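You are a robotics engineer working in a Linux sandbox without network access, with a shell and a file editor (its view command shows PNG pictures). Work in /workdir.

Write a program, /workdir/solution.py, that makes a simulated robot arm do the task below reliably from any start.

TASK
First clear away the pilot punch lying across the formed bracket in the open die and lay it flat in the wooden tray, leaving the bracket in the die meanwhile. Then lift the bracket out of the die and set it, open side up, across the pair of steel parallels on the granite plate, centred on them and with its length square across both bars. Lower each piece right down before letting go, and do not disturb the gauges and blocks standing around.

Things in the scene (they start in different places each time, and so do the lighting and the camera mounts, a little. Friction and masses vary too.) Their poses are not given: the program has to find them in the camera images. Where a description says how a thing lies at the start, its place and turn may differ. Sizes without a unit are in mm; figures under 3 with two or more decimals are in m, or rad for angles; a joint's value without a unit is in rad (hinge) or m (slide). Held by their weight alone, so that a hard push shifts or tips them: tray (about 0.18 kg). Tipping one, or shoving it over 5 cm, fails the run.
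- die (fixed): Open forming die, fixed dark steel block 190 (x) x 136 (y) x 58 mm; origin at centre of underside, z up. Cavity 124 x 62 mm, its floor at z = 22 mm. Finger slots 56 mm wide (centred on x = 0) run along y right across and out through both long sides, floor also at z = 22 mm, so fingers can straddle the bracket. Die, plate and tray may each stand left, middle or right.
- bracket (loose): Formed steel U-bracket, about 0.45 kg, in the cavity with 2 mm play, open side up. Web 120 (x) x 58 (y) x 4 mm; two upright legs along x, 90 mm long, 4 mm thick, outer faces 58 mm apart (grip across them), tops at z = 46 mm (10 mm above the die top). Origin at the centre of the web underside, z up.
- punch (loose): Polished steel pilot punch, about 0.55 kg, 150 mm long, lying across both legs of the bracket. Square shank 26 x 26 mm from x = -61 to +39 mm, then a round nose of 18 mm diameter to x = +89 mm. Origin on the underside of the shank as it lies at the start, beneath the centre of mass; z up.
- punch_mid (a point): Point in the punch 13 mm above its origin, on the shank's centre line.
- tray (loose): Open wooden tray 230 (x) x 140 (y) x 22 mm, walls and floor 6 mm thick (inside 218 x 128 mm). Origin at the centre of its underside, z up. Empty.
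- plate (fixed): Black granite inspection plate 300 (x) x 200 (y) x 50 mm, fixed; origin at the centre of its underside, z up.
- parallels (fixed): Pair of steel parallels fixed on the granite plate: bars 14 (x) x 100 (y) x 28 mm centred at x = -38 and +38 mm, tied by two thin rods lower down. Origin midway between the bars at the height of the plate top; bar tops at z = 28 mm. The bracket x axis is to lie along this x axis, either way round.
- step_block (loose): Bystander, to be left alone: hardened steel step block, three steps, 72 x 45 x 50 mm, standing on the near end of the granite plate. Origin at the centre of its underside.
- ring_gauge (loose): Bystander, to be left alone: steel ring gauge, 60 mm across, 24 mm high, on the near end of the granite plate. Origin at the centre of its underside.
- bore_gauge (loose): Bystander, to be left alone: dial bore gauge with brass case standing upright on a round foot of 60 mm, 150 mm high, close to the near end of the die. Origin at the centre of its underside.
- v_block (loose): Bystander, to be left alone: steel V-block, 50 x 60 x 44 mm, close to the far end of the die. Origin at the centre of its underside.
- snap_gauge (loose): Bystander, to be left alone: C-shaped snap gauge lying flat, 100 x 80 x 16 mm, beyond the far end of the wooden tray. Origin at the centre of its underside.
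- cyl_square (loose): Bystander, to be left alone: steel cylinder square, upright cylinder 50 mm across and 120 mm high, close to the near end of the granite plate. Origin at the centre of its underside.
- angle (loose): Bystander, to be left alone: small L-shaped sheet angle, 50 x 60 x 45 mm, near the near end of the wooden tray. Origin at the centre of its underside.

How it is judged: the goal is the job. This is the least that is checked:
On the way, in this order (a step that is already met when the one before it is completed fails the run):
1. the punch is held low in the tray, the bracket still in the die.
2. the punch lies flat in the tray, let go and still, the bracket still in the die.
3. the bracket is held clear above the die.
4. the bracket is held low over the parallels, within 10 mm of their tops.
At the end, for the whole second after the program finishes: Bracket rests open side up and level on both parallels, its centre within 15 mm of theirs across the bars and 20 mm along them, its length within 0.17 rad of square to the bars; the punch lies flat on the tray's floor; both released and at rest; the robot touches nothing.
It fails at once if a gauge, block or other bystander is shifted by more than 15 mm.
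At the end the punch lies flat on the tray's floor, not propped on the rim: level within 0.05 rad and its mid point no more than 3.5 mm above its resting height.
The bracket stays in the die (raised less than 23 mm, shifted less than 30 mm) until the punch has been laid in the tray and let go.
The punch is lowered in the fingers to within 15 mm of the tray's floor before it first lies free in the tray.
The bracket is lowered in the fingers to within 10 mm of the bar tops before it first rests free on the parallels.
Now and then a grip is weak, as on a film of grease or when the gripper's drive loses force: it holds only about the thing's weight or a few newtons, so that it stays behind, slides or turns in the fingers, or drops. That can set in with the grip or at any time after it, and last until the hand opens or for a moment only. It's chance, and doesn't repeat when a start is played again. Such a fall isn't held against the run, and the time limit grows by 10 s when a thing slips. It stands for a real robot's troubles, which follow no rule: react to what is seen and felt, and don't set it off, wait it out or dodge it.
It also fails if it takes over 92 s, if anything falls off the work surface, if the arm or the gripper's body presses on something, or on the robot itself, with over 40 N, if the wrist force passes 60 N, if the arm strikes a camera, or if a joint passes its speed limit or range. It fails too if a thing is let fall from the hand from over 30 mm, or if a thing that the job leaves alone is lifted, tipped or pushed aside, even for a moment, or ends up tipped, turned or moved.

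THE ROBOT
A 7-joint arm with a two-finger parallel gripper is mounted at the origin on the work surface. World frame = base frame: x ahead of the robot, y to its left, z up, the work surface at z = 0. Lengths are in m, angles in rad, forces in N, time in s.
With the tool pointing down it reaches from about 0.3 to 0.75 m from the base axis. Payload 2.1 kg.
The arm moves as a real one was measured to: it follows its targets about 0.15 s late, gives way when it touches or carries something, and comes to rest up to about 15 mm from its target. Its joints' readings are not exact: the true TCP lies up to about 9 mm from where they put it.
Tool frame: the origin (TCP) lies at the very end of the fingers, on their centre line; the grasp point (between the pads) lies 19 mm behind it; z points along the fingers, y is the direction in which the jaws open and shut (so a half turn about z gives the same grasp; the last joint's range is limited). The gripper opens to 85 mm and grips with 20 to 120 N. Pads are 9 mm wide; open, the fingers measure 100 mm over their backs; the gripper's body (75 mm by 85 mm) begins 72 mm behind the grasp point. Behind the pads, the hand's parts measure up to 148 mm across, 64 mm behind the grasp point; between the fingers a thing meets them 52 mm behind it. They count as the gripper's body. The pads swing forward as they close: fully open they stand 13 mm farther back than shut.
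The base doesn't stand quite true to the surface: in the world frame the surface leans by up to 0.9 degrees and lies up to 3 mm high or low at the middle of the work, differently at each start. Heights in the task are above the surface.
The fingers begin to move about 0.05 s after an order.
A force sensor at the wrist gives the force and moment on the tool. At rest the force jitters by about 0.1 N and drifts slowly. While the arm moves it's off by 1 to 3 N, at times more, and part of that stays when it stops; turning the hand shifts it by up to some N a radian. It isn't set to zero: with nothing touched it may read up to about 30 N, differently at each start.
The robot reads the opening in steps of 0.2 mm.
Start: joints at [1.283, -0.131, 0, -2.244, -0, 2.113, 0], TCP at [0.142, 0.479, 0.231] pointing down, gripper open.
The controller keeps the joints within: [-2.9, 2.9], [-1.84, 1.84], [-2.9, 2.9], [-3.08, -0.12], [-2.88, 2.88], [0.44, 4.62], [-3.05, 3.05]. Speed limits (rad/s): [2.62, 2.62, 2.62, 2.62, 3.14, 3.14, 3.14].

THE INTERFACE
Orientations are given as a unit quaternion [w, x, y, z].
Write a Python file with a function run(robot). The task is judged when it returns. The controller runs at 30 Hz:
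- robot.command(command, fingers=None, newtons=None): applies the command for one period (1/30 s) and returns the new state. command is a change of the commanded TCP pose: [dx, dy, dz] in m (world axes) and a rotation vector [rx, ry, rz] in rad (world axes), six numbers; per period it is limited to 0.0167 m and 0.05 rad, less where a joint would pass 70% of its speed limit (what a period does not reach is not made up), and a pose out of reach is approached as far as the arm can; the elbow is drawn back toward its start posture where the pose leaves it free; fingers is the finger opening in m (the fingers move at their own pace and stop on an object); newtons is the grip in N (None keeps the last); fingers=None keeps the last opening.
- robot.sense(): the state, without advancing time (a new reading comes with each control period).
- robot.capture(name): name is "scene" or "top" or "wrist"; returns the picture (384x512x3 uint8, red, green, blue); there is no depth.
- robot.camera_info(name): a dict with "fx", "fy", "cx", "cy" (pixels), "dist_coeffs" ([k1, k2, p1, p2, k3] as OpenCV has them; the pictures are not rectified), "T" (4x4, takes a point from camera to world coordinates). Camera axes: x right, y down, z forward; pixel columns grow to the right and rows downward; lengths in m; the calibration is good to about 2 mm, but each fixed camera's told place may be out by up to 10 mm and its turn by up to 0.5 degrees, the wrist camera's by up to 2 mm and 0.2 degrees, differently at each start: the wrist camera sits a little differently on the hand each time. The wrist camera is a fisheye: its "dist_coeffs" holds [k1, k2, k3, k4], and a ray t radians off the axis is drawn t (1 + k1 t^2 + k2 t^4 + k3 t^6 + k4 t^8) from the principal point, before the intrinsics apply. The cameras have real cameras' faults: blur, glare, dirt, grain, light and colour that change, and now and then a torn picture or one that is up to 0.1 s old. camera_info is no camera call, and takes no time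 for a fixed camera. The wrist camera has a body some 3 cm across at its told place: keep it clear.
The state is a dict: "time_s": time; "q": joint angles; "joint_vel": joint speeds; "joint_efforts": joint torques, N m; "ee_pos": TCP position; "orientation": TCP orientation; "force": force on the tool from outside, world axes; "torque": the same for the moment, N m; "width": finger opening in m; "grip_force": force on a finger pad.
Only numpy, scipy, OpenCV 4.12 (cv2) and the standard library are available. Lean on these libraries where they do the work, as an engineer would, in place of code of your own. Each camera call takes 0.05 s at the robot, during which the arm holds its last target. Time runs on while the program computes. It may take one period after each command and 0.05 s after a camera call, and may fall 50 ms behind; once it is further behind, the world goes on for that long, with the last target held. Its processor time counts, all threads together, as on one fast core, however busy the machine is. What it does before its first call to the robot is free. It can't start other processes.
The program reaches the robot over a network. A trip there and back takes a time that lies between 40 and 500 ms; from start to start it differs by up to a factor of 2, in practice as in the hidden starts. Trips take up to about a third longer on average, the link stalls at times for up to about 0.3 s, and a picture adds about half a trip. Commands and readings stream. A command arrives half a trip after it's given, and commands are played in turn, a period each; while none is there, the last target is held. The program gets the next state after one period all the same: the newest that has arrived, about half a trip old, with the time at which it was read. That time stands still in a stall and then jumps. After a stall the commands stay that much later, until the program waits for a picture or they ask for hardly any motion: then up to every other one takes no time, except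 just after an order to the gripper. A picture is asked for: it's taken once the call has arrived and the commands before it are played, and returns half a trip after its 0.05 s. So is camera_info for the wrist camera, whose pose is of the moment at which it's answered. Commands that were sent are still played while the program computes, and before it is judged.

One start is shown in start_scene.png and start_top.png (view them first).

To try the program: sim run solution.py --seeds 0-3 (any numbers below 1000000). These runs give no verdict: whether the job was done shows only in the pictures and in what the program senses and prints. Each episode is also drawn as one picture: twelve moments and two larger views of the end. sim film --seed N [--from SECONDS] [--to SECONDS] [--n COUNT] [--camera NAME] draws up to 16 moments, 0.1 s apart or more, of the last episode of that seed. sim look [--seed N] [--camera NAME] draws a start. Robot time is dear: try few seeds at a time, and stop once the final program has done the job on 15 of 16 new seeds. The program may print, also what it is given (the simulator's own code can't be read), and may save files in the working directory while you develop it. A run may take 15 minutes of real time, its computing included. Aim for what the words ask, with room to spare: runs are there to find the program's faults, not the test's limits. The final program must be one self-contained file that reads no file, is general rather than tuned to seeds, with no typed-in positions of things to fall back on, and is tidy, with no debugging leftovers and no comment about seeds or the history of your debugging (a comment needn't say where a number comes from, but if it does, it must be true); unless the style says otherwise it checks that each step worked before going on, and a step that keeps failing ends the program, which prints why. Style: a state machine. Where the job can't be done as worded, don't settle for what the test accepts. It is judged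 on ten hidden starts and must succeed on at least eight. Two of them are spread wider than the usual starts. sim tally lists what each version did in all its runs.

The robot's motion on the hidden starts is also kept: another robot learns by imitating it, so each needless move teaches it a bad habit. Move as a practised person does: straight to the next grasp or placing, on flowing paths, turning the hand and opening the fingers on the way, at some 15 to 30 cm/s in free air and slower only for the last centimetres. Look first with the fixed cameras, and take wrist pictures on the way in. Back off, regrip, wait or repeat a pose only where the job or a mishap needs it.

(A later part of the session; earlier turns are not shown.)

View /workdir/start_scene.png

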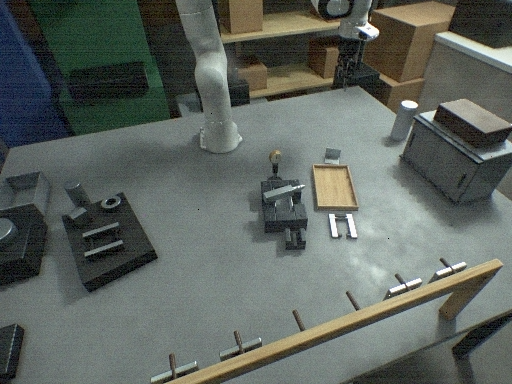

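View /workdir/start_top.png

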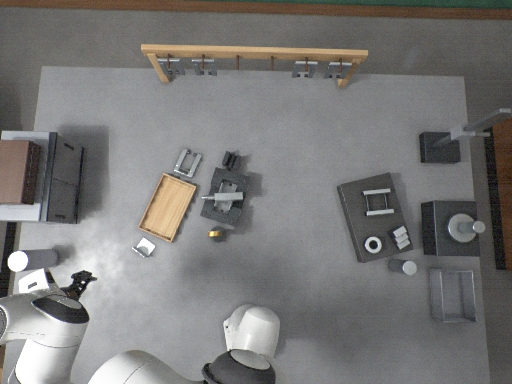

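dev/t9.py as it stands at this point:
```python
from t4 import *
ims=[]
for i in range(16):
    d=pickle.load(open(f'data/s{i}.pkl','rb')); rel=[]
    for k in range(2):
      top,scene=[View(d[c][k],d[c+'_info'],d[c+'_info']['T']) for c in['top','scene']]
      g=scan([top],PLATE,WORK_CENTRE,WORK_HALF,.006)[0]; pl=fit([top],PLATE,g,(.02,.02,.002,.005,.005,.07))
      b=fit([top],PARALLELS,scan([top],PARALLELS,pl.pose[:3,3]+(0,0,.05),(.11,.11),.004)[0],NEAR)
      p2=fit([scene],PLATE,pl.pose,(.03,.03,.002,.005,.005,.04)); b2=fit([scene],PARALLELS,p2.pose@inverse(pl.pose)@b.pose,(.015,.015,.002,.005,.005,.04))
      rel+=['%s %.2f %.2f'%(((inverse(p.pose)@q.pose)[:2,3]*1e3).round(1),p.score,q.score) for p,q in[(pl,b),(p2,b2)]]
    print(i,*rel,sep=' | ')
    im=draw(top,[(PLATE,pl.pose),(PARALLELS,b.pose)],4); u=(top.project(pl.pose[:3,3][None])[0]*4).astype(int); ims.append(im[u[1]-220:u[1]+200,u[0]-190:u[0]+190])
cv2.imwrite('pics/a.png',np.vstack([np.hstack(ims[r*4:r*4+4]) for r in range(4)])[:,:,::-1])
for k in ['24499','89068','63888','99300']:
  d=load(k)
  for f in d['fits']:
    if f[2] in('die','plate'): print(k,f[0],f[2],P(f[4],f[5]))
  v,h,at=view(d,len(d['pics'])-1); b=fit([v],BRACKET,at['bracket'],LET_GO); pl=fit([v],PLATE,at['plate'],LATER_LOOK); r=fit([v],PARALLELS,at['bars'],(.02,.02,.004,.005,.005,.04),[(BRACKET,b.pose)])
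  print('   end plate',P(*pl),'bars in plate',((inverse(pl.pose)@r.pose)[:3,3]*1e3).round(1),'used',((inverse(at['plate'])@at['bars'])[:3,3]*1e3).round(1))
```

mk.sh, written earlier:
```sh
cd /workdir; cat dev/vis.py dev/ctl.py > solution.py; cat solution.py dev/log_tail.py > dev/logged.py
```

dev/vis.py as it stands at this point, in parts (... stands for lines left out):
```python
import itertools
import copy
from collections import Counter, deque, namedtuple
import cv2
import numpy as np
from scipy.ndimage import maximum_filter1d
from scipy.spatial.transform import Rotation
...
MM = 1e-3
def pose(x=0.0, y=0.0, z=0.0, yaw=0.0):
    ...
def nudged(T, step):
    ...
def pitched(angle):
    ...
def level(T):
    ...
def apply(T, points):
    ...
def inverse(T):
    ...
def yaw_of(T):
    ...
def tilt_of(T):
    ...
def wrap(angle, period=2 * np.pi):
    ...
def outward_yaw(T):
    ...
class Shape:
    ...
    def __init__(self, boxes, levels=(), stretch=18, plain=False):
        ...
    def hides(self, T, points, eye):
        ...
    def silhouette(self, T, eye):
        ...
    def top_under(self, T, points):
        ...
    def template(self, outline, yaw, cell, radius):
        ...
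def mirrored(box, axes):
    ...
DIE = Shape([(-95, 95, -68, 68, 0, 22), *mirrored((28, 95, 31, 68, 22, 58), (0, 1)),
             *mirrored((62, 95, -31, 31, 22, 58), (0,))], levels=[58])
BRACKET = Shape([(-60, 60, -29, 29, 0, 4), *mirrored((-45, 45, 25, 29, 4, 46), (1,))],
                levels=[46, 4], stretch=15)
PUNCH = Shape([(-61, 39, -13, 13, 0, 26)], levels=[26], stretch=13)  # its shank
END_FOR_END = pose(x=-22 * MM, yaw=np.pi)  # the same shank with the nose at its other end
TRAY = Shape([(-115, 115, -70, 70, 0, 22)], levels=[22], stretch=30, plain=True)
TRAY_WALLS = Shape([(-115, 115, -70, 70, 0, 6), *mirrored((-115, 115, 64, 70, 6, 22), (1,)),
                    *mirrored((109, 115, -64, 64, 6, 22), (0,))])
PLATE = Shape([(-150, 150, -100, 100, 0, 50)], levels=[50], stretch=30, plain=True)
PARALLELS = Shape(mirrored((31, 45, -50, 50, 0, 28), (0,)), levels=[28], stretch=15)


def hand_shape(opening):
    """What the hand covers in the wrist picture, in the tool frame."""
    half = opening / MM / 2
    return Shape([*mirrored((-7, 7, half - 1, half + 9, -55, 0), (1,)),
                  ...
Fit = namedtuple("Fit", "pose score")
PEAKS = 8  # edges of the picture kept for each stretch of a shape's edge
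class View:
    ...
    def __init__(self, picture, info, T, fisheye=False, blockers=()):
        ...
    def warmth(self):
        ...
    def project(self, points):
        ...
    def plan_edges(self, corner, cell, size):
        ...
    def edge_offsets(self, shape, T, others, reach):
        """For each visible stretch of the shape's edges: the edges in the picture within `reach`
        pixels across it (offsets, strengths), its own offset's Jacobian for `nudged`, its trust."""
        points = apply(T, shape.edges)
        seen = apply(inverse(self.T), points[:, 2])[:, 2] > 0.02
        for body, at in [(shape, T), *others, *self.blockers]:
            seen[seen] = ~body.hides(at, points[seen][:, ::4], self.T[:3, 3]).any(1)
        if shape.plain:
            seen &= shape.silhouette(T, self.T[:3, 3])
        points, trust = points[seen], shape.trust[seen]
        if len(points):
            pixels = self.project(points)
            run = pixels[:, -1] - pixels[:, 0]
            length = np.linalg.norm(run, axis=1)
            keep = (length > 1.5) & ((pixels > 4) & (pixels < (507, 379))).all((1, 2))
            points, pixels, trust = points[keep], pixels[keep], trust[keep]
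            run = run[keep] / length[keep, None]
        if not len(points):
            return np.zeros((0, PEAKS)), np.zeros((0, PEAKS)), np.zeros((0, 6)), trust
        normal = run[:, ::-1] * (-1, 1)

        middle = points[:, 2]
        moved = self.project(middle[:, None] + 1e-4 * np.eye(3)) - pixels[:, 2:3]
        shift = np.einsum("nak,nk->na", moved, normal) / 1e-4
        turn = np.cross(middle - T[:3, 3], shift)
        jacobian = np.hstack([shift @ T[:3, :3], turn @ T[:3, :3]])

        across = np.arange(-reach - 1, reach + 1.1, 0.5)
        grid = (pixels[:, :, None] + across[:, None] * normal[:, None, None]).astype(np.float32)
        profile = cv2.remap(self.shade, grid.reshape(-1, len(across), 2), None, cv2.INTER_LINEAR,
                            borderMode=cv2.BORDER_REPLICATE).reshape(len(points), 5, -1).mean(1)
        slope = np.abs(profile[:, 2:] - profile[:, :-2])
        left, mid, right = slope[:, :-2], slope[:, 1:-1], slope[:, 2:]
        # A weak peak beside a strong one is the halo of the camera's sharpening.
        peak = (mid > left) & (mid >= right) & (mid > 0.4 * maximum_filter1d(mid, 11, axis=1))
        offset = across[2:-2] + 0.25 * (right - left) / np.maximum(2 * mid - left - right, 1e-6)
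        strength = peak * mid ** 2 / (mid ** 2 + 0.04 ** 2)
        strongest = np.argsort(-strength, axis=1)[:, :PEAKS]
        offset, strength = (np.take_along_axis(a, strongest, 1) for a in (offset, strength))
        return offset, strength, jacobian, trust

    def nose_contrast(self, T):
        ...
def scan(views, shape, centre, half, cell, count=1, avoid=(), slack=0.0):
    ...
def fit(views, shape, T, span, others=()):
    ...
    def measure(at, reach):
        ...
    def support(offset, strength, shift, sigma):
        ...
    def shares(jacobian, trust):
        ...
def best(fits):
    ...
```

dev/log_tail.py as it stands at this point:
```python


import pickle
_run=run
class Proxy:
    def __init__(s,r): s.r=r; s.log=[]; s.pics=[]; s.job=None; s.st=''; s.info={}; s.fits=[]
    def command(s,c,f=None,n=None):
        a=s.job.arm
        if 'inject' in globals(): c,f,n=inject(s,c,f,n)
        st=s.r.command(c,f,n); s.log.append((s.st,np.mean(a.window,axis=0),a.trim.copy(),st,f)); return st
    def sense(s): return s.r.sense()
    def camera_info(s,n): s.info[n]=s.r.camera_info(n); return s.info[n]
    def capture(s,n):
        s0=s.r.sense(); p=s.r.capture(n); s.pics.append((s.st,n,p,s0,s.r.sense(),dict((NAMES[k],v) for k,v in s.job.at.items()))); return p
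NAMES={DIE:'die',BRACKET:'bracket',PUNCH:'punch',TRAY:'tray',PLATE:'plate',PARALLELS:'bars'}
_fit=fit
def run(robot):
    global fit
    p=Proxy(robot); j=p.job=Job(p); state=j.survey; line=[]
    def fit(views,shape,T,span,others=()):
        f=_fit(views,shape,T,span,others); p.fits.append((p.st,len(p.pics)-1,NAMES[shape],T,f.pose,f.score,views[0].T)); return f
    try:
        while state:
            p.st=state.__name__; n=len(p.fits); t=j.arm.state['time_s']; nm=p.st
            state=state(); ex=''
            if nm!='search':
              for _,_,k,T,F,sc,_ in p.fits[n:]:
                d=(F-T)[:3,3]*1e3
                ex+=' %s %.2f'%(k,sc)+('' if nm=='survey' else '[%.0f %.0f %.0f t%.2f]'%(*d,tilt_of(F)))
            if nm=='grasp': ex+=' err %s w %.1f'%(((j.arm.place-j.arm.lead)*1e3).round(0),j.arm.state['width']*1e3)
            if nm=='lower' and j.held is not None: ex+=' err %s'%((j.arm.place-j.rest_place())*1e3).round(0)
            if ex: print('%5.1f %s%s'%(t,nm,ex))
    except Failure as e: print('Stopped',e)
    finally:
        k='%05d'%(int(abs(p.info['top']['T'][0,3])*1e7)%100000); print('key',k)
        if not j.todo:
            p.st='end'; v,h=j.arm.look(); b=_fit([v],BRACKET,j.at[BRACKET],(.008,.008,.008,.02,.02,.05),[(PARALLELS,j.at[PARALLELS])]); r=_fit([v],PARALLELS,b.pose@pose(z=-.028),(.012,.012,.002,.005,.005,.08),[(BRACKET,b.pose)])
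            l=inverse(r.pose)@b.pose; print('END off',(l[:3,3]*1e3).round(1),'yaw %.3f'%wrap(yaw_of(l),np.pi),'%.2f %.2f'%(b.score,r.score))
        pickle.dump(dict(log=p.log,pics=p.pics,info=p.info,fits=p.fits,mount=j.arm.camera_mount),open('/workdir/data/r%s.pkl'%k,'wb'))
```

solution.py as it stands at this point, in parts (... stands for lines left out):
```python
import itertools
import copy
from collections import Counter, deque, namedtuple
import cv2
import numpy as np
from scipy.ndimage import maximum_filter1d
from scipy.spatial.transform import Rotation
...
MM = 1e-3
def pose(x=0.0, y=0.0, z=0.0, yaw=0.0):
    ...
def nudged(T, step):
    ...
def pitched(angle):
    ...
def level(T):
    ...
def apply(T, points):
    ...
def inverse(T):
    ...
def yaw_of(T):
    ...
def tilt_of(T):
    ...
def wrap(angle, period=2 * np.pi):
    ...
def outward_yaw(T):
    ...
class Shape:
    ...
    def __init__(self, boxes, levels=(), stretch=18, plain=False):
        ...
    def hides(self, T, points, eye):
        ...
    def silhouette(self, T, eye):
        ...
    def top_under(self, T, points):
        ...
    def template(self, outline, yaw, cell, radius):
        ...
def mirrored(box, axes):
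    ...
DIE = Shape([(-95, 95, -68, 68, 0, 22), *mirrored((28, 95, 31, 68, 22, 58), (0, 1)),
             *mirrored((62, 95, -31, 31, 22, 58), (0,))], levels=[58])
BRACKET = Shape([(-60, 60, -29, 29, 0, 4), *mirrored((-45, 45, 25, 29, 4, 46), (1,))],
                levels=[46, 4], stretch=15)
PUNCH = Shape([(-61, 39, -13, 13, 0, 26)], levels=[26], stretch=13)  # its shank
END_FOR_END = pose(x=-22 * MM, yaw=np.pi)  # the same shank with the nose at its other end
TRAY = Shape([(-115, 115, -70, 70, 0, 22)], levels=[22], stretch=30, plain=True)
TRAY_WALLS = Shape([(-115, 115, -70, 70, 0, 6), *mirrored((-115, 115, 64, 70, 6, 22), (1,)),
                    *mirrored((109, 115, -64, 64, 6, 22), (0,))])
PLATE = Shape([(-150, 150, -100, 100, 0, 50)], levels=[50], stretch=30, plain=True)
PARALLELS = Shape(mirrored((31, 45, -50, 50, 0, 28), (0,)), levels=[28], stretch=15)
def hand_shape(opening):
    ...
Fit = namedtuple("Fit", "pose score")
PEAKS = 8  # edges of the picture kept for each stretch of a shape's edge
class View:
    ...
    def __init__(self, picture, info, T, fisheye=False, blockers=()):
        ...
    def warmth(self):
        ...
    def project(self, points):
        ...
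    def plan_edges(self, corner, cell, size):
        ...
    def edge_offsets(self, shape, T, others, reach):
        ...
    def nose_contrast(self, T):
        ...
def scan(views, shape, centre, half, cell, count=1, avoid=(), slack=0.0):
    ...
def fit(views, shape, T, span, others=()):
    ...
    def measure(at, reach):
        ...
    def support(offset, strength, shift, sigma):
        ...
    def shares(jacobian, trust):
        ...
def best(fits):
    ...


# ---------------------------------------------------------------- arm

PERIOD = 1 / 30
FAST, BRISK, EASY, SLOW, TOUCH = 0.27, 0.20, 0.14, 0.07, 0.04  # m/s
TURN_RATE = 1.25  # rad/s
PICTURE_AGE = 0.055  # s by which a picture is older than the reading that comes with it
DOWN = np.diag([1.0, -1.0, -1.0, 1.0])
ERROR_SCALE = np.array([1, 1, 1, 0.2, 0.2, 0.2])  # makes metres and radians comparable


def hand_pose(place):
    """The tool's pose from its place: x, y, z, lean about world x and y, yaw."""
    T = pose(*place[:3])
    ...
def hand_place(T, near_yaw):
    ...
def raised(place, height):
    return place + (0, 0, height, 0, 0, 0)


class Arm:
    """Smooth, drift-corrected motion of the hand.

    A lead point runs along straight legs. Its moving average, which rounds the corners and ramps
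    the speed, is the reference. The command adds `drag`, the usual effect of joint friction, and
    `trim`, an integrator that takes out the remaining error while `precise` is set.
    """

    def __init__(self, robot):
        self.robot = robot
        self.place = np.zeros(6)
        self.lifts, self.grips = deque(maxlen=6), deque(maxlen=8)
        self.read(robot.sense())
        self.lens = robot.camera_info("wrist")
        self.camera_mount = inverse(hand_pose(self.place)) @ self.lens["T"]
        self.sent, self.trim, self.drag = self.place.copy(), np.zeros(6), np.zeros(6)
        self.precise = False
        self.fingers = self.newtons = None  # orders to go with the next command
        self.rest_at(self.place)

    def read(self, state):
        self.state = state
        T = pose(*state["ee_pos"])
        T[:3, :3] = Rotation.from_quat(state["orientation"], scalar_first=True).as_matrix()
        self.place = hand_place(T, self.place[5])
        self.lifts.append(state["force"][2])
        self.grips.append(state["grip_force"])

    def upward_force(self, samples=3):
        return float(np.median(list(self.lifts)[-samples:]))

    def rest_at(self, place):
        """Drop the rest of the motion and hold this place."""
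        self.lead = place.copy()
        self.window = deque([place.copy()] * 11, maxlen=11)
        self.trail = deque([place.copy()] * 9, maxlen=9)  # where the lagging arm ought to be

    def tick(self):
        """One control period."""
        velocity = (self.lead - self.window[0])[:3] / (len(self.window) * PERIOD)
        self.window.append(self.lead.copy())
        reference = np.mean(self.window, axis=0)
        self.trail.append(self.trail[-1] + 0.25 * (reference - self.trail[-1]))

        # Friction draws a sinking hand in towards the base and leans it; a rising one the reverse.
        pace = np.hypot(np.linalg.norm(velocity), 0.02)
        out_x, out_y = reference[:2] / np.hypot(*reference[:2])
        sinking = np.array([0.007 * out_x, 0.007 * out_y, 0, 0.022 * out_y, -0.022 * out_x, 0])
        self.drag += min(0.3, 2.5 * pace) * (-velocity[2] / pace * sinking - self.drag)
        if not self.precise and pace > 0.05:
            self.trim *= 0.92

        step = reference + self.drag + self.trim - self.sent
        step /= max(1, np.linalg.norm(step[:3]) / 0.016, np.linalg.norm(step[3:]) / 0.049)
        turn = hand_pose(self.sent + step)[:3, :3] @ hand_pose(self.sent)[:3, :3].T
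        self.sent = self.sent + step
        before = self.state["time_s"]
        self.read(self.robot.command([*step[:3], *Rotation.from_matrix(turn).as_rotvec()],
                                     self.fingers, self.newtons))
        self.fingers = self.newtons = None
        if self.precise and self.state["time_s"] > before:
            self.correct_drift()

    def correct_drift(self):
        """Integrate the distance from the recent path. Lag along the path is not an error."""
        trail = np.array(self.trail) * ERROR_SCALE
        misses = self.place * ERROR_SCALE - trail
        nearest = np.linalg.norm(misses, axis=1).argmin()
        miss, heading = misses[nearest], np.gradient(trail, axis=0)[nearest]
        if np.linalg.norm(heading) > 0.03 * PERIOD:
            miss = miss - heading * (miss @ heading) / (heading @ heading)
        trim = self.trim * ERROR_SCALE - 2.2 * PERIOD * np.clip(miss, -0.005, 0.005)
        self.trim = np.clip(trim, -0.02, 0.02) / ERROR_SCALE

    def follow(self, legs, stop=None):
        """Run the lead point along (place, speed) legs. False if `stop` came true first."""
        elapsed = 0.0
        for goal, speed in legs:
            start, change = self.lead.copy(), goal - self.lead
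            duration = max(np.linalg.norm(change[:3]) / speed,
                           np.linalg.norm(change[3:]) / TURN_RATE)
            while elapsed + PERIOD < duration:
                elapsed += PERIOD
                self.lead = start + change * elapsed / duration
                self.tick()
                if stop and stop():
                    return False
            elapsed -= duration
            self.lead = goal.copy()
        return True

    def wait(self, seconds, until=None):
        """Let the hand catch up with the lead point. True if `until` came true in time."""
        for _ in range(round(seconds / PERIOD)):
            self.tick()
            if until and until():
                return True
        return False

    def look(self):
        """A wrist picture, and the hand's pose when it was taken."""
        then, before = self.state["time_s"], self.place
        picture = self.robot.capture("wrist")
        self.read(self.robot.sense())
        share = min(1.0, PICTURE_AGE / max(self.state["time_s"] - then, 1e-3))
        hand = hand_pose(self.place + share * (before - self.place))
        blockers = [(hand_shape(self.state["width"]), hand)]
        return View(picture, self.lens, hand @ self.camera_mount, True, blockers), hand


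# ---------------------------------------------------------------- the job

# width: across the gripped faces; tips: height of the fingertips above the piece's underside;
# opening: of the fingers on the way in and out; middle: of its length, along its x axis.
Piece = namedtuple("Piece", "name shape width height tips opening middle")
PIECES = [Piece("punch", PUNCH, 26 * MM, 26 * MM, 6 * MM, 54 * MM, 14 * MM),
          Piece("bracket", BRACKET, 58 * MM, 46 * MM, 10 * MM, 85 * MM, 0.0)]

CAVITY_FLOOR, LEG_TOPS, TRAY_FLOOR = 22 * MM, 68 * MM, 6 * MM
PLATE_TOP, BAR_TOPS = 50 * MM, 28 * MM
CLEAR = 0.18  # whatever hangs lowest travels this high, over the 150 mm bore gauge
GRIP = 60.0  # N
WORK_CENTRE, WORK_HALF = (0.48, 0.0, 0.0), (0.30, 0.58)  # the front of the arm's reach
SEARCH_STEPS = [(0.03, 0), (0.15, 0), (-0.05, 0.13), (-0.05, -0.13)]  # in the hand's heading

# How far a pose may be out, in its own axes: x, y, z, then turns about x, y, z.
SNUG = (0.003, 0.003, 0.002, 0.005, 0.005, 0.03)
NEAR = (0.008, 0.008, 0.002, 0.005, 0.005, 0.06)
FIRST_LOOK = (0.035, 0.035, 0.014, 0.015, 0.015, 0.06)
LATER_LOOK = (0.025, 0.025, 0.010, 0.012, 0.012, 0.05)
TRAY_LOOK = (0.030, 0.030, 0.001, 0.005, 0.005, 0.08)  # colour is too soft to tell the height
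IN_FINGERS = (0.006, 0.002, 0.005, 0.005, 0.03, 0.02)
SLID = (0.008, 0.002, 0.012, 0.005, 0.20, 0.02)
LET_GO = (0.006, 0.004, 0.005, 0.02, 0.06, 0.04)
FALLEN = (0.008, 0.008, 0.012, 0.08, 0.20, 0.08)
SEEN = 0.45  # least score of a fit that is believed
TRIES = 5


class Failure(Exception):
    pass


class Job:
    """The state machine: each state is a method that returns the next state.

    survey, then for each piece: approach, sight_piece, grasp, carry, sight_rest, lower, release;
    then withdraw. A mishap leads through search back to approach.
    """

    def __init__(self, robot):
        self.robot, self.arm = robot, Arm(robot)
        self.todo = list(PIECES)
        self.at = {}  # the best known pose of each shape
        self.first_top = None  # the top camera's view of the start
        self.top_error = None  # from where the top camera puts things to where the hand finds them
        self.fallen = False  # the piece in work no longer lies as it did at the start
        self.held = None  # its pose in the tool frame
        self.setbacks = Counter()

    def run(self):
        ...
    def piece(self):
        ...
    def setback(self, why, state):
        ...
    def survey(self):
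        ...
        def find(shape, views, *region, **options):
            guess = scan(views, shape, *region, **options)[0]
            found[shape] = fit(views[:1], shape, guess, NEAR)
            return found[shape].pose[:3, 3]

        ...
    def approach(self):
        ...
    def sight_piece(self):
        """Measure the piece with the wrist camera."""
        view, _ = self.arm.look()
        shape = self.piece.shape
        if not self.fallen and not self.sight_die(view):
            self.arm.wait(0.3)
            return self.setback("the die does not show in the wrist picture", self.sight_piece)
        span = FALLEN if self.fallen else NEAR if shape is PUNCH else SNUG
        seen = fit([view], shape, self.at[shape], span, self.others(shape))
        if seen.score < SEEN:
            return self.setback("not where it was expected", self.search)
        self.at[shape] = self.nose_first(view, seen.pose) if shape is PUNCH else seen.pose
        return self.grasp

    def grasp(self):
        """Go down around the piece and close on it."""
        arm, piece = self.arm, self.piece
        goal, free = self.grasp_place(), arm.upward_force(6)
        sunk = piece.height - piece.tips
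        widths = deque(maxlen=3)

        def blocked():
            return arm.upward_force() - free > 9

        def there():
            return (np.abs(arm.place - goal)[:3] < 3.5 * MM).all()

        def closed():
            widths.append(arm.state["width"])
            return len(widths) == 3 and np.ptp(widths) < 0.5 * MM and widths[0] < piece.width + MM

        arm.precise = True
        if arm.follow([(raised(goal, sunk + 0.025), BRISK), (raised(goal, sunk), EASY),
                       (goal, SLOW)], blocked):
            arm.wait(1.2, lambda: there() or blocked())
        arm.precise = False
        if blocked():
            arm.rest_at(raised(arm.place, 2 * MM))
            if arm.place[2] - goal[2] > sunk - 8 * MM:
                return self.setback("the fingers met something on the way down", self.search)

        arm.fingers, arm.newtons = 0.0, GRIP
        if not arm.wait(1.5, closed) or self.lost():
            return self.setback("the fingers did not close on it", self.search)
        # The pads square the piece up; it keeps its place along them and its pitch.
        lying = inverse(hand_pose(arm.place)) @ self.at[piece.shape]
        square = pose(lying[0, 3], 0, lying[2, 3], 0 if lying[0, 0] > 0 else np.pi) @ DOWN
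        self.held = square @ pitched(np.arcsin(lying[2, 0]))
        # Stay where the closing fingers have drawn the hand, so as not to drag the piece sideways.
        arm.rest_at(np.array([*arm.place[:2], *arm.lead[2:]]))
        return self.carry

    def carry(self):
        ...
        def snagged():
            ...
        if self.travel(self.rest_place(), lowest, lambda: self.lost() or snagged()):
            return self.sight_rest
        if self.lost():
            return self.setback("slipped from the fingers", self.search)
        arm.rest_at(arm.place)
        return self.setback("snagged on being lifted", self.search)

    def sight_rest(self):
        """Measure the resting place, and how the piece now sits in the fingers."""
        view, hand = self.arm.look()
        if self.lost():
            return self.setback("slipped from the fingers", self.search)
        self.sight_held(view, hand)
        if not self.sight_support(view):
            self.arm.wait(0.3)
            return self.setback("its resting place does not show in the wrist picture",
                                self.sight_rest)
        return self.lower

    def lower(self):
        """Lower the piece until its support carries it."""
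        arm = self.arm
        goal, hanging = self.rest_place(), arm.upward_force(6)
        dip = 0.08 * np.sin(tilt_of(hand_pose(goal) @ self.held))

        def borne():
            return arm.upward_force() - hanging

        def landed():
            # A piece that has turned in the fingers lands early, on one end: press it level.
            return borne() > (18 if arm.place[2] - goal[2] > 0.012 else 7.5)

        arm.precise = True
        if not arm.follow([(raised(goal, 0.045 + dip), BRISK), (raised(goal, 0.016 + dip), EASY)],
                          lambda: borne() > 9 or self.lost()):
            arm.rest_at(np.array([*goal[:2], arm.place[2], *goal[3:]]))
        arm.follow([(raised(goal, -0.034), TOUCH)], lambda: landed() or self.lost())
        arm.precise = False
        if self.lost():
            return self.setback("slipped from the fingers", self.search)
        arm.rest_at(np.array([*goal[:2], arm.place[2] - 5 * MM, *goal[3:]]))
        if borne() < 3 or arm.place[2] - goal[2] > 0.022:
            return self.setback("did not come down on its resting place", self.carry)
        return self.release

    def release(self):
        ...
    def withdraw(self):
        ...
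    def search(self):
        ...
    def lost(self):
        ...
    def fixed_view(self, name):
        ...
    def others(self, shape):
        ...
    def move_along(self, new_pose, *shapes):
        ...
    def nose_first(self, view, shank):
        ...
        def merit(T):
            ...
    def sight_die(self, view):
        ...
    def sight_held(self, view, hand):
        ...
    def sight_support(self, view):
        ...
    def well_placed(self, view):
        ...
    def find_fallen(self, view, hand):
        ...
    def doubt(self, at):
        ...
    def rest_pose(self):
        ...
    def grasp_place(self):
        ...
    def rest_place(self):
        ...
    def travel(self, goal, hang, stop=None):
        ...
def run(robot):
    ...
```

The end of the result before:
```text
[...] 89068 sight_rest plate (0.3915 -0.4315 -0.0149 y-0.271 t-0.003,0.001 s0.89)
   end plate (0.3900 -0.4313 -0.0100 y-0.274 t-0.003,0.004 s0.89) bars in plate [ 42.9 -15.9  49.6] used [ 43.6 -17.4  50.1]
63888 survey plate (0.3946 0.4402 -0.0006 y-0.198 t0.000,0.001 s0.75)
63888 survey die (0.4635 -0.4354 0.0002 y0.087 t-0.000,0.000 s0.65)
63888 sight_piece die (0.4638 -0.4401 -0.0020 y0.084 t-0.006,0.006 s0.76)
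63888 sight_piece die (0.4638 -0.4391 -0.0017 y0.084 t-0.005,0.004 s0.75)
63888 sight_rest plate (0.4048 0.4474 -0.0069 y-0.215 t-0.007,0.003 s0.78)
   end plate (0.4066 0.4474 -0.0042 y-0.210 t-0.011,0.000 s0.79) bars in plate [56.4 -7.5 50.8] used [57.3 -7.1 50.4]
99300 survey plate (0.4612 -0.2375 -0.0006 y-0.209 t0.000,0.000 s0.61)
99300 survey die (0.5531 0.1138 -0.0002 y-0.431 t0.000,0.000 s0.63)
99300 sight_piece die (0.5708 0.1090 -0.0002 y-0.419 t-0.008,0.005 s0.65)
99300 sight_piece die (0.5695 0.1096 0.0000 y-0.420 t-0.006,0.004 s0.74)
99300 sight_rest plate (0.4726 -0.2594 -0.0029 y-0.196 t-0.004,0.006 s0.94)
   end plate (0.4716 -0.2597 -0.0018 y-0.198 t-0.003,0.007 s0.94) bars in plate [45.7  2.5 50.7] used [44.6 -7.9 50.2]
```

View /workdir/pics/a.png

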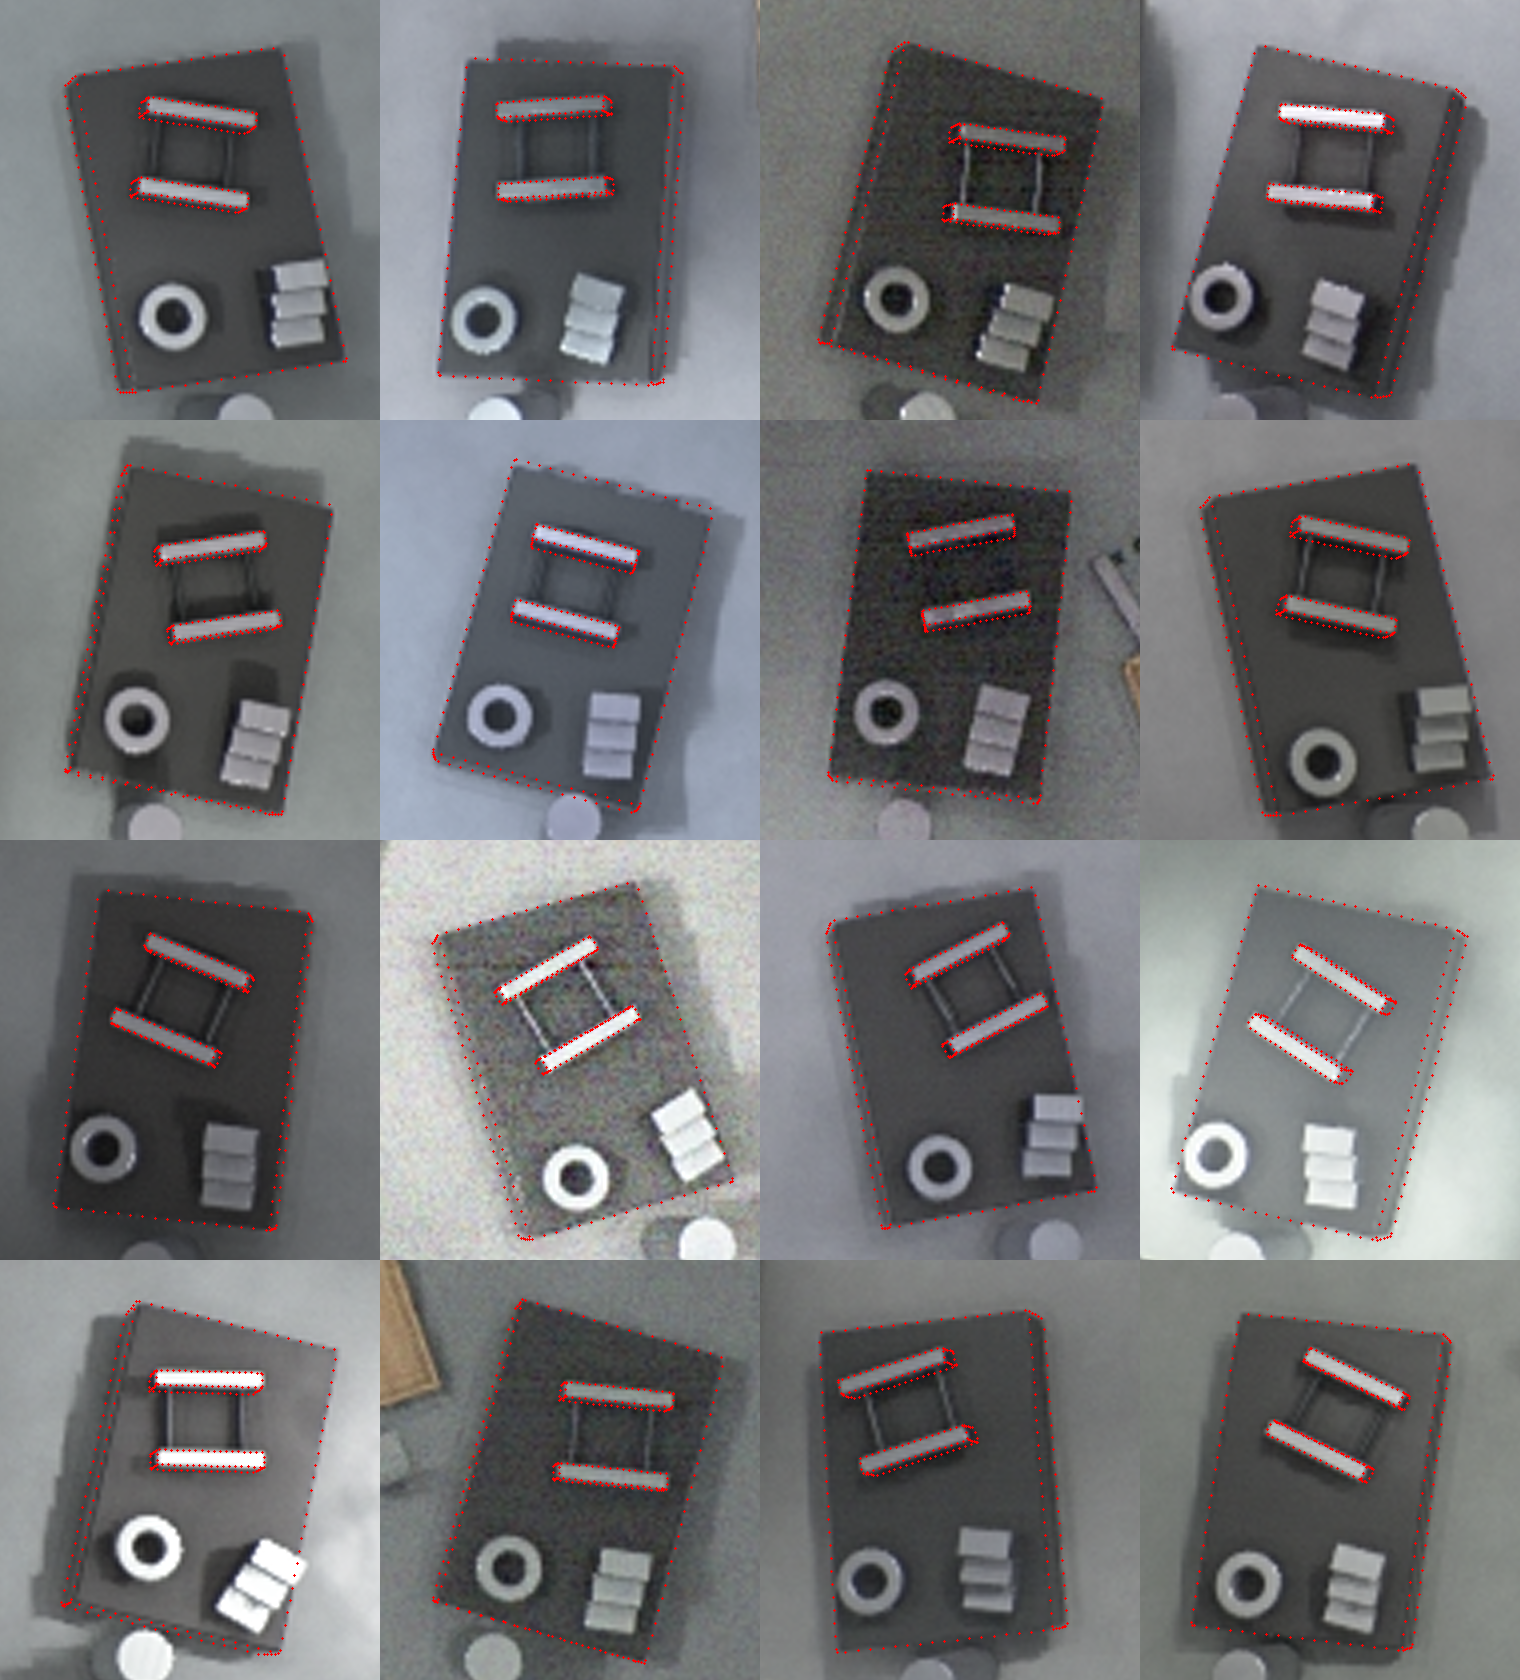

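```bash
cd /workdir; python3 - <<'E'
s=open('dev/vis.py').read()
s=s.replace("""        strongest = np.argsort""","""        if shape.plain:  # its own edge is stronger than that of its shadow
            strength *= np.sqrt(mid / np.maximum(mid.max(1, keepdims=True), 1e-6))
        strongest = np.argsort""")
s=s.replace("PARALLELS = Shape(mirrored((31, 45, -50, 50, 0, 28), (0,)), levels=[28], stretch=15)","PARALLELS = Shape(mirrored((31, 45, -50, 50, 0, 28), (0,)), levels=[28], stretch=10)")
open('dev/vis.py','w').write(s)

s=open('dev/ctl.py').read()
s=s.replace("PICTURE_AGE = 0.055","PICTURE_AGE = 0.07")
s=s.replace("""        sinking = np.array([0.007 * out_x, 0.007 * out_y, 0, 0.022 * out_y, -0.022 * out_x, 0])
        self.drag += min(0.3, 2.5 * pace) * (-velocity[2] / pace * sinking - self.drag)""",
"""        drawn = 0.004 + 0.03 * min(pace, 0.2)
        sinking = np.array([drawn * out_x, drawn * out_y, 0, 0.02 * out_y, -0.02 * out_x, 0])
        self.drag += min(0.3, 0.06 + 2 * pace) * (-velocity[2] / pace * sinking - self.drag)""")
s=s.replace("""        trim = self.trim * ERROR_SCALE - 2.2 * PERIOD * np.clip(miss, -0.005, 0.005)""","""        gain = 2.4 if np.linalg.norm(heading) < 0.11 * PERIOD else 1.0
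        trim = self.trim * ERROR_SCALE - gain * PERIOD * np.clip(miss, -0.005, 0.005)""")
s=s.replace("deque([place.copy()] * 11, maxlen=11)","deque([place.copy()] * 10, maxlen=10)")
s=s.replace("""            found[shape] = fit(views[:1], shape, guess, NEAR)""","""            found[shape] = fit(views[:1], shape, guess, SCANNED)""")
s=s.replace("FIRST_LOOK = (","SCANNED = (0.016, 0.016, 0.002, 0.005, 0.005, 0.07)\nFIRST_LOOK = (",1)
s=s.replace("[(raised(goal, 0.045 + dip), BRISK), (raised(goal, 0.016 + dip), EASY)]","[(raised(goal, 0.05 + dip), BRISK), (raised(goal, 0.022 + dip), EASY)]")
s=s.replace("SEARCH_STEPS = [(0.03, 0)","SEARCH_STEPS = [(0, 0)")
a=s.index("    def grasp(self):"); b=s.index("    def sight_rest(self):")
s=s[:a]+'''    def descend(self):
        """Go down around the piece."""
        arm = self.arm
        goal, free = self.grasp_place(), arm.upward_force(6)
        sunk = self.piece.height - self.piece.tips

        def blocked():
            return arm.upward_force() - free > 9

        def there():
            return (np.abs(arm.place - goal)[:3] < 3.5 * MM).all()

        arm.precise = True
        if arm.follow([(raised(goal, sunk + 0.025), BRISK), (raised(goal, sunk), EASY),
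                       (goal, SLOW)], blocked):
            arm.wait(1.2, lambda: there() or blocked())
        arm.precise = False
        if blocked():
            arm.rest_at(raised(arm.place, 2 * MM))
            if arm.place[2] - goal[2] > sunk - 8 * MM:
                return self.setback("the fingers met something on the way down", self.search)
        return self.close

    def close(self):
        """Close the fingers on the piece."""
        arm, piece = self.arm, self.piece
        widths = deque(maxlen=3)

        def closed():
            widths.append(arm.state["width"])
            return len(widths) == 3 and np.ptp(widths) < 0.5 * MM and widths[0] < piece.width + MM

        arm.fingers, arm.newtons = 0.0, GRIP
        if not arm.wait(1.5, closed) or self.lost():
            return self.setback("the fingers did not close on it", self.search)
        # The pads square the piece up; it keeps its place along them and its pitch.
        lying = inverse(hand_pose(arm.place)) @ self.at[piece.shape]
        square = pose(lying[0, 3], 0, lying[2, 3], 0 if lying[0, 0] > 0 else np.pi) @ DOWN
        self.held = square @ pitched(np.arcsin(lying[2, 0]))
        # Stay where the closing fingers have drawn the hand, so as not to drag the piece sideways.
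        arm.rest_at(np.array([*arm.place[:2], *arm.lead[2:]]))
        self.taken_at = arm.lead.copy()
        return self.carry

    def carry(self):
        """Lift the piece straight out and take it towards its resting place."""
        arm = self.arm
        free = arm.upward_force()

        def snagged():
            return arm.place[2] < 0.12 and free - arm.upward_force() > 35

        def weak_at_lift_off():
            return (np.linalg.norm((arm.place - self.taken_at)[:3]) < 8 * MM
                    and max(list(arm.grips)[-2:]) < 0.6 * GRIP)

        lowest = apply(self.held, self.piece.shape.edges)[..., 2].max()
        if self.travel(self.rest_place(), lowest,
                       lambda: self.lost() or snagged() or weak_at_lift_off()):
            return self.sight_rest
        if self.lost():
            return self.setback("slipped from the fingers", self.search)
        if snagged():
            arm.rest_at(arm.place)
            return self.setback("snagged on being lifted", self.search)
        return self.setback("the grip went weak", self.regrip)

    def regrip(self):
        """Stay down with the piece, and open the fingers to take it afresh."""
        arm = self.arm
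        arm.rest_at(self.taken_at)
        arm.wait(1.0, lambda: self.taken_at[2] + 4 * MM > arm.place[2])
        arm.fingers = self.piece.opening
        arm.wait(1.0, lambda: arm.state["width"] > self.piece.width + 8 * MM)
        arm.wait(1.0, lambda: self.taken_at[2] + 4 * MM > arm.place[2])
        return self.close

'''+s[b:]
s=s.replace("        return self.grasp\n","        return self.descend\n").replace("sight_piece, grasp, carry, sight_rest, lower, release;\n    then withdraw. A mishap leads through search back to approach.","sight_piece, descend, close, carry, sight_rest, lower,\n    release; then withdraw. A mishap leads through regrip, or through search back to approach.")
s=s.replace("        self.setbacks = Counter()","        self.taken_at = None  # the hand's place when it closed\n        self.setbacks = Counter()")
open('dev/ctl.py','w').write(s)
s=open('dev/log_tail.py').read()
s=s.replace("if nm=='grasp': ex+=' err %s w %.1f'%(((j.arm.place-j.arm.lead)*1e3).round(0),j.arm.state['width']*1e3)","if nm=='descend': ex+=' err %s'%((j.arm.place-j.arm.lead)*1e3).round(0); p0=j.arm.place.copy()\n            if nm=='close': ex+=' moved %s F %s'%(((j.arm.place-p0)*1e3)[:3].round(0),(j.arm.state['force']-p.log[-25][3]['force']).round(0))")
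open('dev/log_tail.py','w').write(s)
E
sh dev/mk.sh; python3 dev/t9.py | cut -c1-60 | head -16; sim run dev/logged.py --seeds 4-9
```

```text
0 | [57.   9.3] 0.85 0.91 | [57.4 10.2] 0.89 0.81 | [57.   9
1 | [64.1  2.8] 0.75 0.90 | [66.4  4.1] 0.79 0.77 | [64.1  2
2 | [ 43.2 -17.2] 0.88 0.88 | [ 46.6 -17.4] 0.61 0.81 | [ 43
3 | [57.8 -6.1] 0.76 0.94 | [63.6 -3.4] 0.70 0.69 | [57.8 -6
4 | [44.9 -1.3] 0.66 0.93 | [46.8  1.3] 0.76 0.88 | [44.8 -1
5 | [35.5  9.8] 0.70 0.82 | [43.1 11.8] 0.77 0.93 | [36.3 10
6 | [ 55.2 -10.4] 0.73 0.82 | [ 56.2 -10.2] 0.77 0.89 | [ 55
7 | [53.2 -0.5] 0.75 0.90 | [54.8 -1. ] 0.84 0.80 | [53.1 -0
8 | [51.5  3.7] 0.71 0.93 | [56.1  7.3] 0.72 0.84 | [51.5  3
9 | [49.9  5.9] 0.82 0.95 | [51.8  6.6] 0.88 0.82 | [49.9  5
10 | [ 56.9 -19.7] 0.84 0.93 | [ 58.4 -19. ] 0.82 0.85 | [ 5
11 | [42.3 -0.9] 0.74 0.90 | [47.5 -0.7] 0.78 0.75 | [42.3 -
12 | [45.7 15.1] 0.56 0.85 | [47.1 14.6] 0.69 0.86 | [45.4 1
13 | [ 43.9 -13. ] 0.75 0.90 | [ 46.1 -16.7] 0.84 0.87 | [ 4
14 | [63.7 14.4] 0.76 0.91 | [65.  11.3] 0.81 0.77 | [63.7 1
15 | [ 60.  -14.5] 0.74 0.97 | [ 63.5 -15.7] 0.82 0.76 | [ 6
seed 4: ran (19.72 s, 0.57 s of it while the program computed)
  peaks (forces smoothed over 0.04 s; joint_speed as a share of its limit): {'wrist_N': 9.91, 'joint_speed': 0.54}
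  printed:
      0.0 survey plate 0.65 tray 0.84 die 0.63 bars 0.93 punch 0.88
      3.4 sight_piece die 0.70[17 -5 2 t0.01] punch 0.85[-1 1 -0 t0.00]
      3.5 descend err [ 1.  0.  3. -4.  4. -0.]
      4.7 close moved [-1.  2. -5.] F [ 0. -0. -1.]
      7.4 sight_rest punch 0.93[-0 -0 1 t0.03] tray 0.91[-1 3 0 t0.00]
      7.7 lower err [ 1.  1.  0.  4. -8. -0.]
      9.2 release punch 0.81[0 -0 -0 t0.02]
     11.7 sight_piece die 0.75[-1 1 -1 t0.01] bracket 0.70[2 0 0 t0.00]
     11.8 descend err [-1. -0.  3.  0. -0.  0.]
     13.1 close moved [ 0.  1. -2.] F [-0.  1. -4.]
     15.9 sight_rest bracket 0.76[-3 -0 -0 t0.02] plate 0.92[-3 -10 -7 t0.01]
     16.1 lower err [ 2. -1.  7. -3.  1. -0.]
     17.1 release bracket 0.73[-1 -0 1 t0.02] bars 0.60[-0 7 -0 t0.00]
    Done: the punch is in the tray and the bracket on the parallels.
    key 99300
    END off [ 2.7 -6.6 29.1] yaw 0.006 0.76 0.82
seed 5: ran (22.69 s, 0.53 s of it while the program computed)
  peaks (forces smoothed over 0.04 s; joint_speed as a share of its limit): {'wrist_N': 12.06, 'joint_speed': 0.24}
  printed:
      0.0 survey plate 0.70 tray 0.86 die 0.72 bars 0.82 punch 0.75
      2.2 sight_piece die 0.72[9 1 5 t0.01] punch 0.87[-2 0 -1 t0.00]
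      2.4 descend err [ 1.  1.  3. -5. -1. -0.]
      3.2 close moved [-1. -1. -3.] F [-1.  0.  2.]
      7.5 sight_rest punch 0.92[-1 0 1 t0.02] tray 0.85[-2 -12 -1 t0.00]
      7.7 lower err [  0.   2. -10.   7. -10.  -3.]
      9.4 release punch 0.74[0 0 -2 t0.02]
     13.8 sight_piece die 0.79[-2 1 1 t0.01] bracket 0.68[2 0 1 t0.00]
     13.9 descend err [-1. -1.  3. -2. -2. -0.]
     15.2 close moved [ 2.  0. -1.] F [-0.  0. -5.]
     18.8 sight_rest bracket 0.75[-2 1 -1 t0.03] plate 0.85[-3 -4 -9 t0.01]
     19.0 lower err [ 3. -1.  4. -4. -2. -2.]
     20.0 release bracket 0.75[0 0 0 t0.00] bars 0.74[4 -0 3 t0.00]
    Done: the punch is in the tray and the bracket on the parallels.
    key 95915
    END off [ 0.5 -0.3 28.2] yaw -0.006 0.79 0.90
seed 6: ran (28.01 s, 1.0 s of it while the program computed)
  peaks (forces smoothed over 0.04 s; joint_speed as a share of its limit): {'wrist_N': 13.95, 'joint_speed': 0.42}
  printed:
      0.0 survey plate 0.74 tray 0.74 die 0.62 bars 0.82 punch 0.56
    3.0 s, punch: not where it was expected
      2.7 sight_piece die 0.67[10 6 5 t0.00] punch 0.45[-5 10 -0 t0.00]
    6.1 s, punch: not where it was expected
      6.0 sight_piece punch 0.41[-9 -4 -9 t0.16]
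      8.1 sight_piece punch 0.82[2 3 20 t0.07]
      8.2 descend err [ 1. -1.  3. -6. -8.  1.]
      9.2 close moved [-1.  1. -1.] F [0. 0. 1.]
     12.7 sight_rest punch 0.83[0 1 -2 t0.05] tray 0.90[-4 -9 0 t0.00]
     12.9 lower err [-0.  1. -6.  6. -9. -2.]
     14.9 release punch 0.78[-2 -2 1 t0.01]
     19.0 sight_piece die 0.68[5 -6 -1 t0.00] bracket 0.65[1 0 1 t0.00]
     19.2 descend err [-1. -1.  3. -2. -2. -1.]
     20.8 close moved [ 1.  2. -1.] F [0. 1. 2.]
     23.9 sight_rest bracket 0.85[-4 -1 -4 t0.04] plate 0.88[-2 -8 -6 t0.01]
     24.2 lower err [2. 0. 5. 0. 2. 0.]
     25.3 release bracket 0.81[-1 -0 0 t0.01] bars 0.73[1 -1 3 t0.00]
    Done: the punch is in the tray and the bracket on the parallels.
    key 77189
    END off [ 1.5  1.5 28.7] yaw -0.004 0.74 0.82
seed 7: ran (21.0 s, 0.5 s of it while the program computed)
  peaks (forces smoothed over 0.04 s; joint_speed as a share of its limit): {'wrist_N': 12.64, 'joint_speed': 0.31}
  printed:
      0.0 survey plate 0.76 tray 0.87 die 0.71 bars 0.90 punch 0.78
      2.8 sight_piece die 0.70[11 1 7 t0.01] punch 0.86[-1 -0 0 t0.00]
      3.0 descend err [ 0. -0.  3. -3. -1. -2.]
      3.9 close moved [-0.  2. -2.] F [ 1. -0.  3.]
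      6.3 sight_rest punch 0.92[0 -1 1 t0.03] tray 0.86[3 -1 -0 t0.00]
      6.5 lower err [-0.  0. -3.  5. -4. -7.]
      8.1 release punch 0.59[1 0 -4 t0.01]
     10.5 sight_piece die 0.76[1 -3 2 t0.01] bracket 0.75[1 -1 -0 t0.00]
     10.6 descend err [-1. -1.  3. -2.  5. -1.]
     12.1 close moved [ 1.  2. -2.] F [-3. -1. 14.]
     16.8 sight_rest bracket 0.78[-4 1 -1 t0.02] plate 0.94[-7 -7 -12 t0.00]
     17.1 lower err [ 2. -1.  5. -0. -4. -1.]
     18.3 release bracket 0.75[0 -1 1 t0.02] bars 0.68[-2 -3 3 t0.00]
    Done: the punch is in the tray and the bracket on the parallels.
    key 45173
    END off [ 5.4  2.3 28.7] yaw -0.015 0.91 0.87
seed 8: ran (20.35 s, 0.53 s of it while the program computed)
  peaks (forces smoothed over 0.04 s; joint_speed as a share of its limit): {'wrist_N': 15.74, 'joint_speed': 0.36}
  printed:
      0.0 survey plate 0.72 tray 0.73 die 0.62 bars 0.93 punch 0.84
      3.8 sight_piece die 0.69[3 2 0 t0.00] punch 0.80[0 2 -0 t0.00]
      4.1 descend err [ 1. -1.  3. -5.  4. -1.]
      5.0 close moved [-1.  1. -3.] F [ 0. -1.  3.]
      7.7 sight_rest punch 0.84[4 -1 -3 t0.01] tray 0.77[-1 -8 1 t0.00]
      7.9 lower err [-0.  1. -3.  1. -6. -0.]
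      9.4 release punch 0.78[-1 -0 2 t0.00]
     12.2 sight_piece die 0.76[3 -5 -1 t0.01] bracket 0.76[-0 0 1 t0.00]
     12.5 descend err [-1.  0.  2. -1. -0. -1.]
     13.8 close moved [-0.  4. -1.] F [1. 1. 1.]
     16.5 sight_rest bracket 0.76[0 -1 0 t0.01] plate 0.80[8 1 -9 t0.00]
     16.7 lower err [ 3.  2. 10.  4. -0. -0.]
     17.6 release bracket 0.83[0 0 1 t0.02] bars 0.57[-3 -4 -1 t0.00]
    Done: the punch is in the tray and the bracket on the parallels.
    key 75558
    END off [ 7.   4.4 28.4] yaw 0.004 0.84 0.89
seed 9: ran (21.04 s, 0.53 s of it while the program computed)
  peaks (forces smoothed over 0.04 s; joint_speed as a share of its limit): {'wrist_N': 10.39, 'joint_speed': 0.31}
  printed:
      0.0 survey plate 0.81 tray 0.72 die 0.64 bars 0.95 punch 0.81
      3.2 sight_piece die 0.64[-1 -2 1 t0.01] punch 0.76[-2 2 -1 t0.00]
      3.4 descend err [  1.   0.   3.  -8.  -3. -12.]
      4.2 close moved [-1. -0. -3.] F [ 0. -0.  5.]
      7.1 sight_rest punch 0.91[1 -0 -0 t0.03] tray 0.89[1 -4 0 t0.00]
      7.2 lower err [-1.  1. -2.  4. -4. -1.]
      8.7 release punch 0.69[1 0 -2 t0.02]
     11.6 sight_piece die 0.78[0 -1 -1 t0.00] bracket 0.77[2 1 -0 t0.00]
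     11.8 descend err [-1. -0.  3.  0.  1. -0.]
     13.2 close moved [ 0. -1. -2.] F [-1.  1. -1.]
     17.1 sight_rest bracket 0.81[-3 -1 -0 t0.02] plate 0.85[-3 -10 -3 t0.00]
     17.4 lower err [ 2. -1.  5. -2. -0.  1.]
     18.4 release bracket 0.73[0 -0 1 t0.02] bars 0.67[-1 -1 3 t0.00]
    Done: the punch is in the tray and the bracket on the parallels.
    key 46197
    END off [ 3.1 -3.2 28.5] yaw -0.003 0.89 0.88
seed 4 drawn, picture: /workdir/pics/film_34_4.png
seed 5 drawn, picture: /workdir/pics/film_34_5.png
seed 6 drawn, picture: /workdir/pics/film_34_6.png
seed 7 drawn, picture: /workdir/pics/film_34_7.png
seed 8 drawn, picture: /workdir/pics/film_34_8.png
seed 9 drawn, picture: /workdir/pics/film_34_9.png
6 run
```

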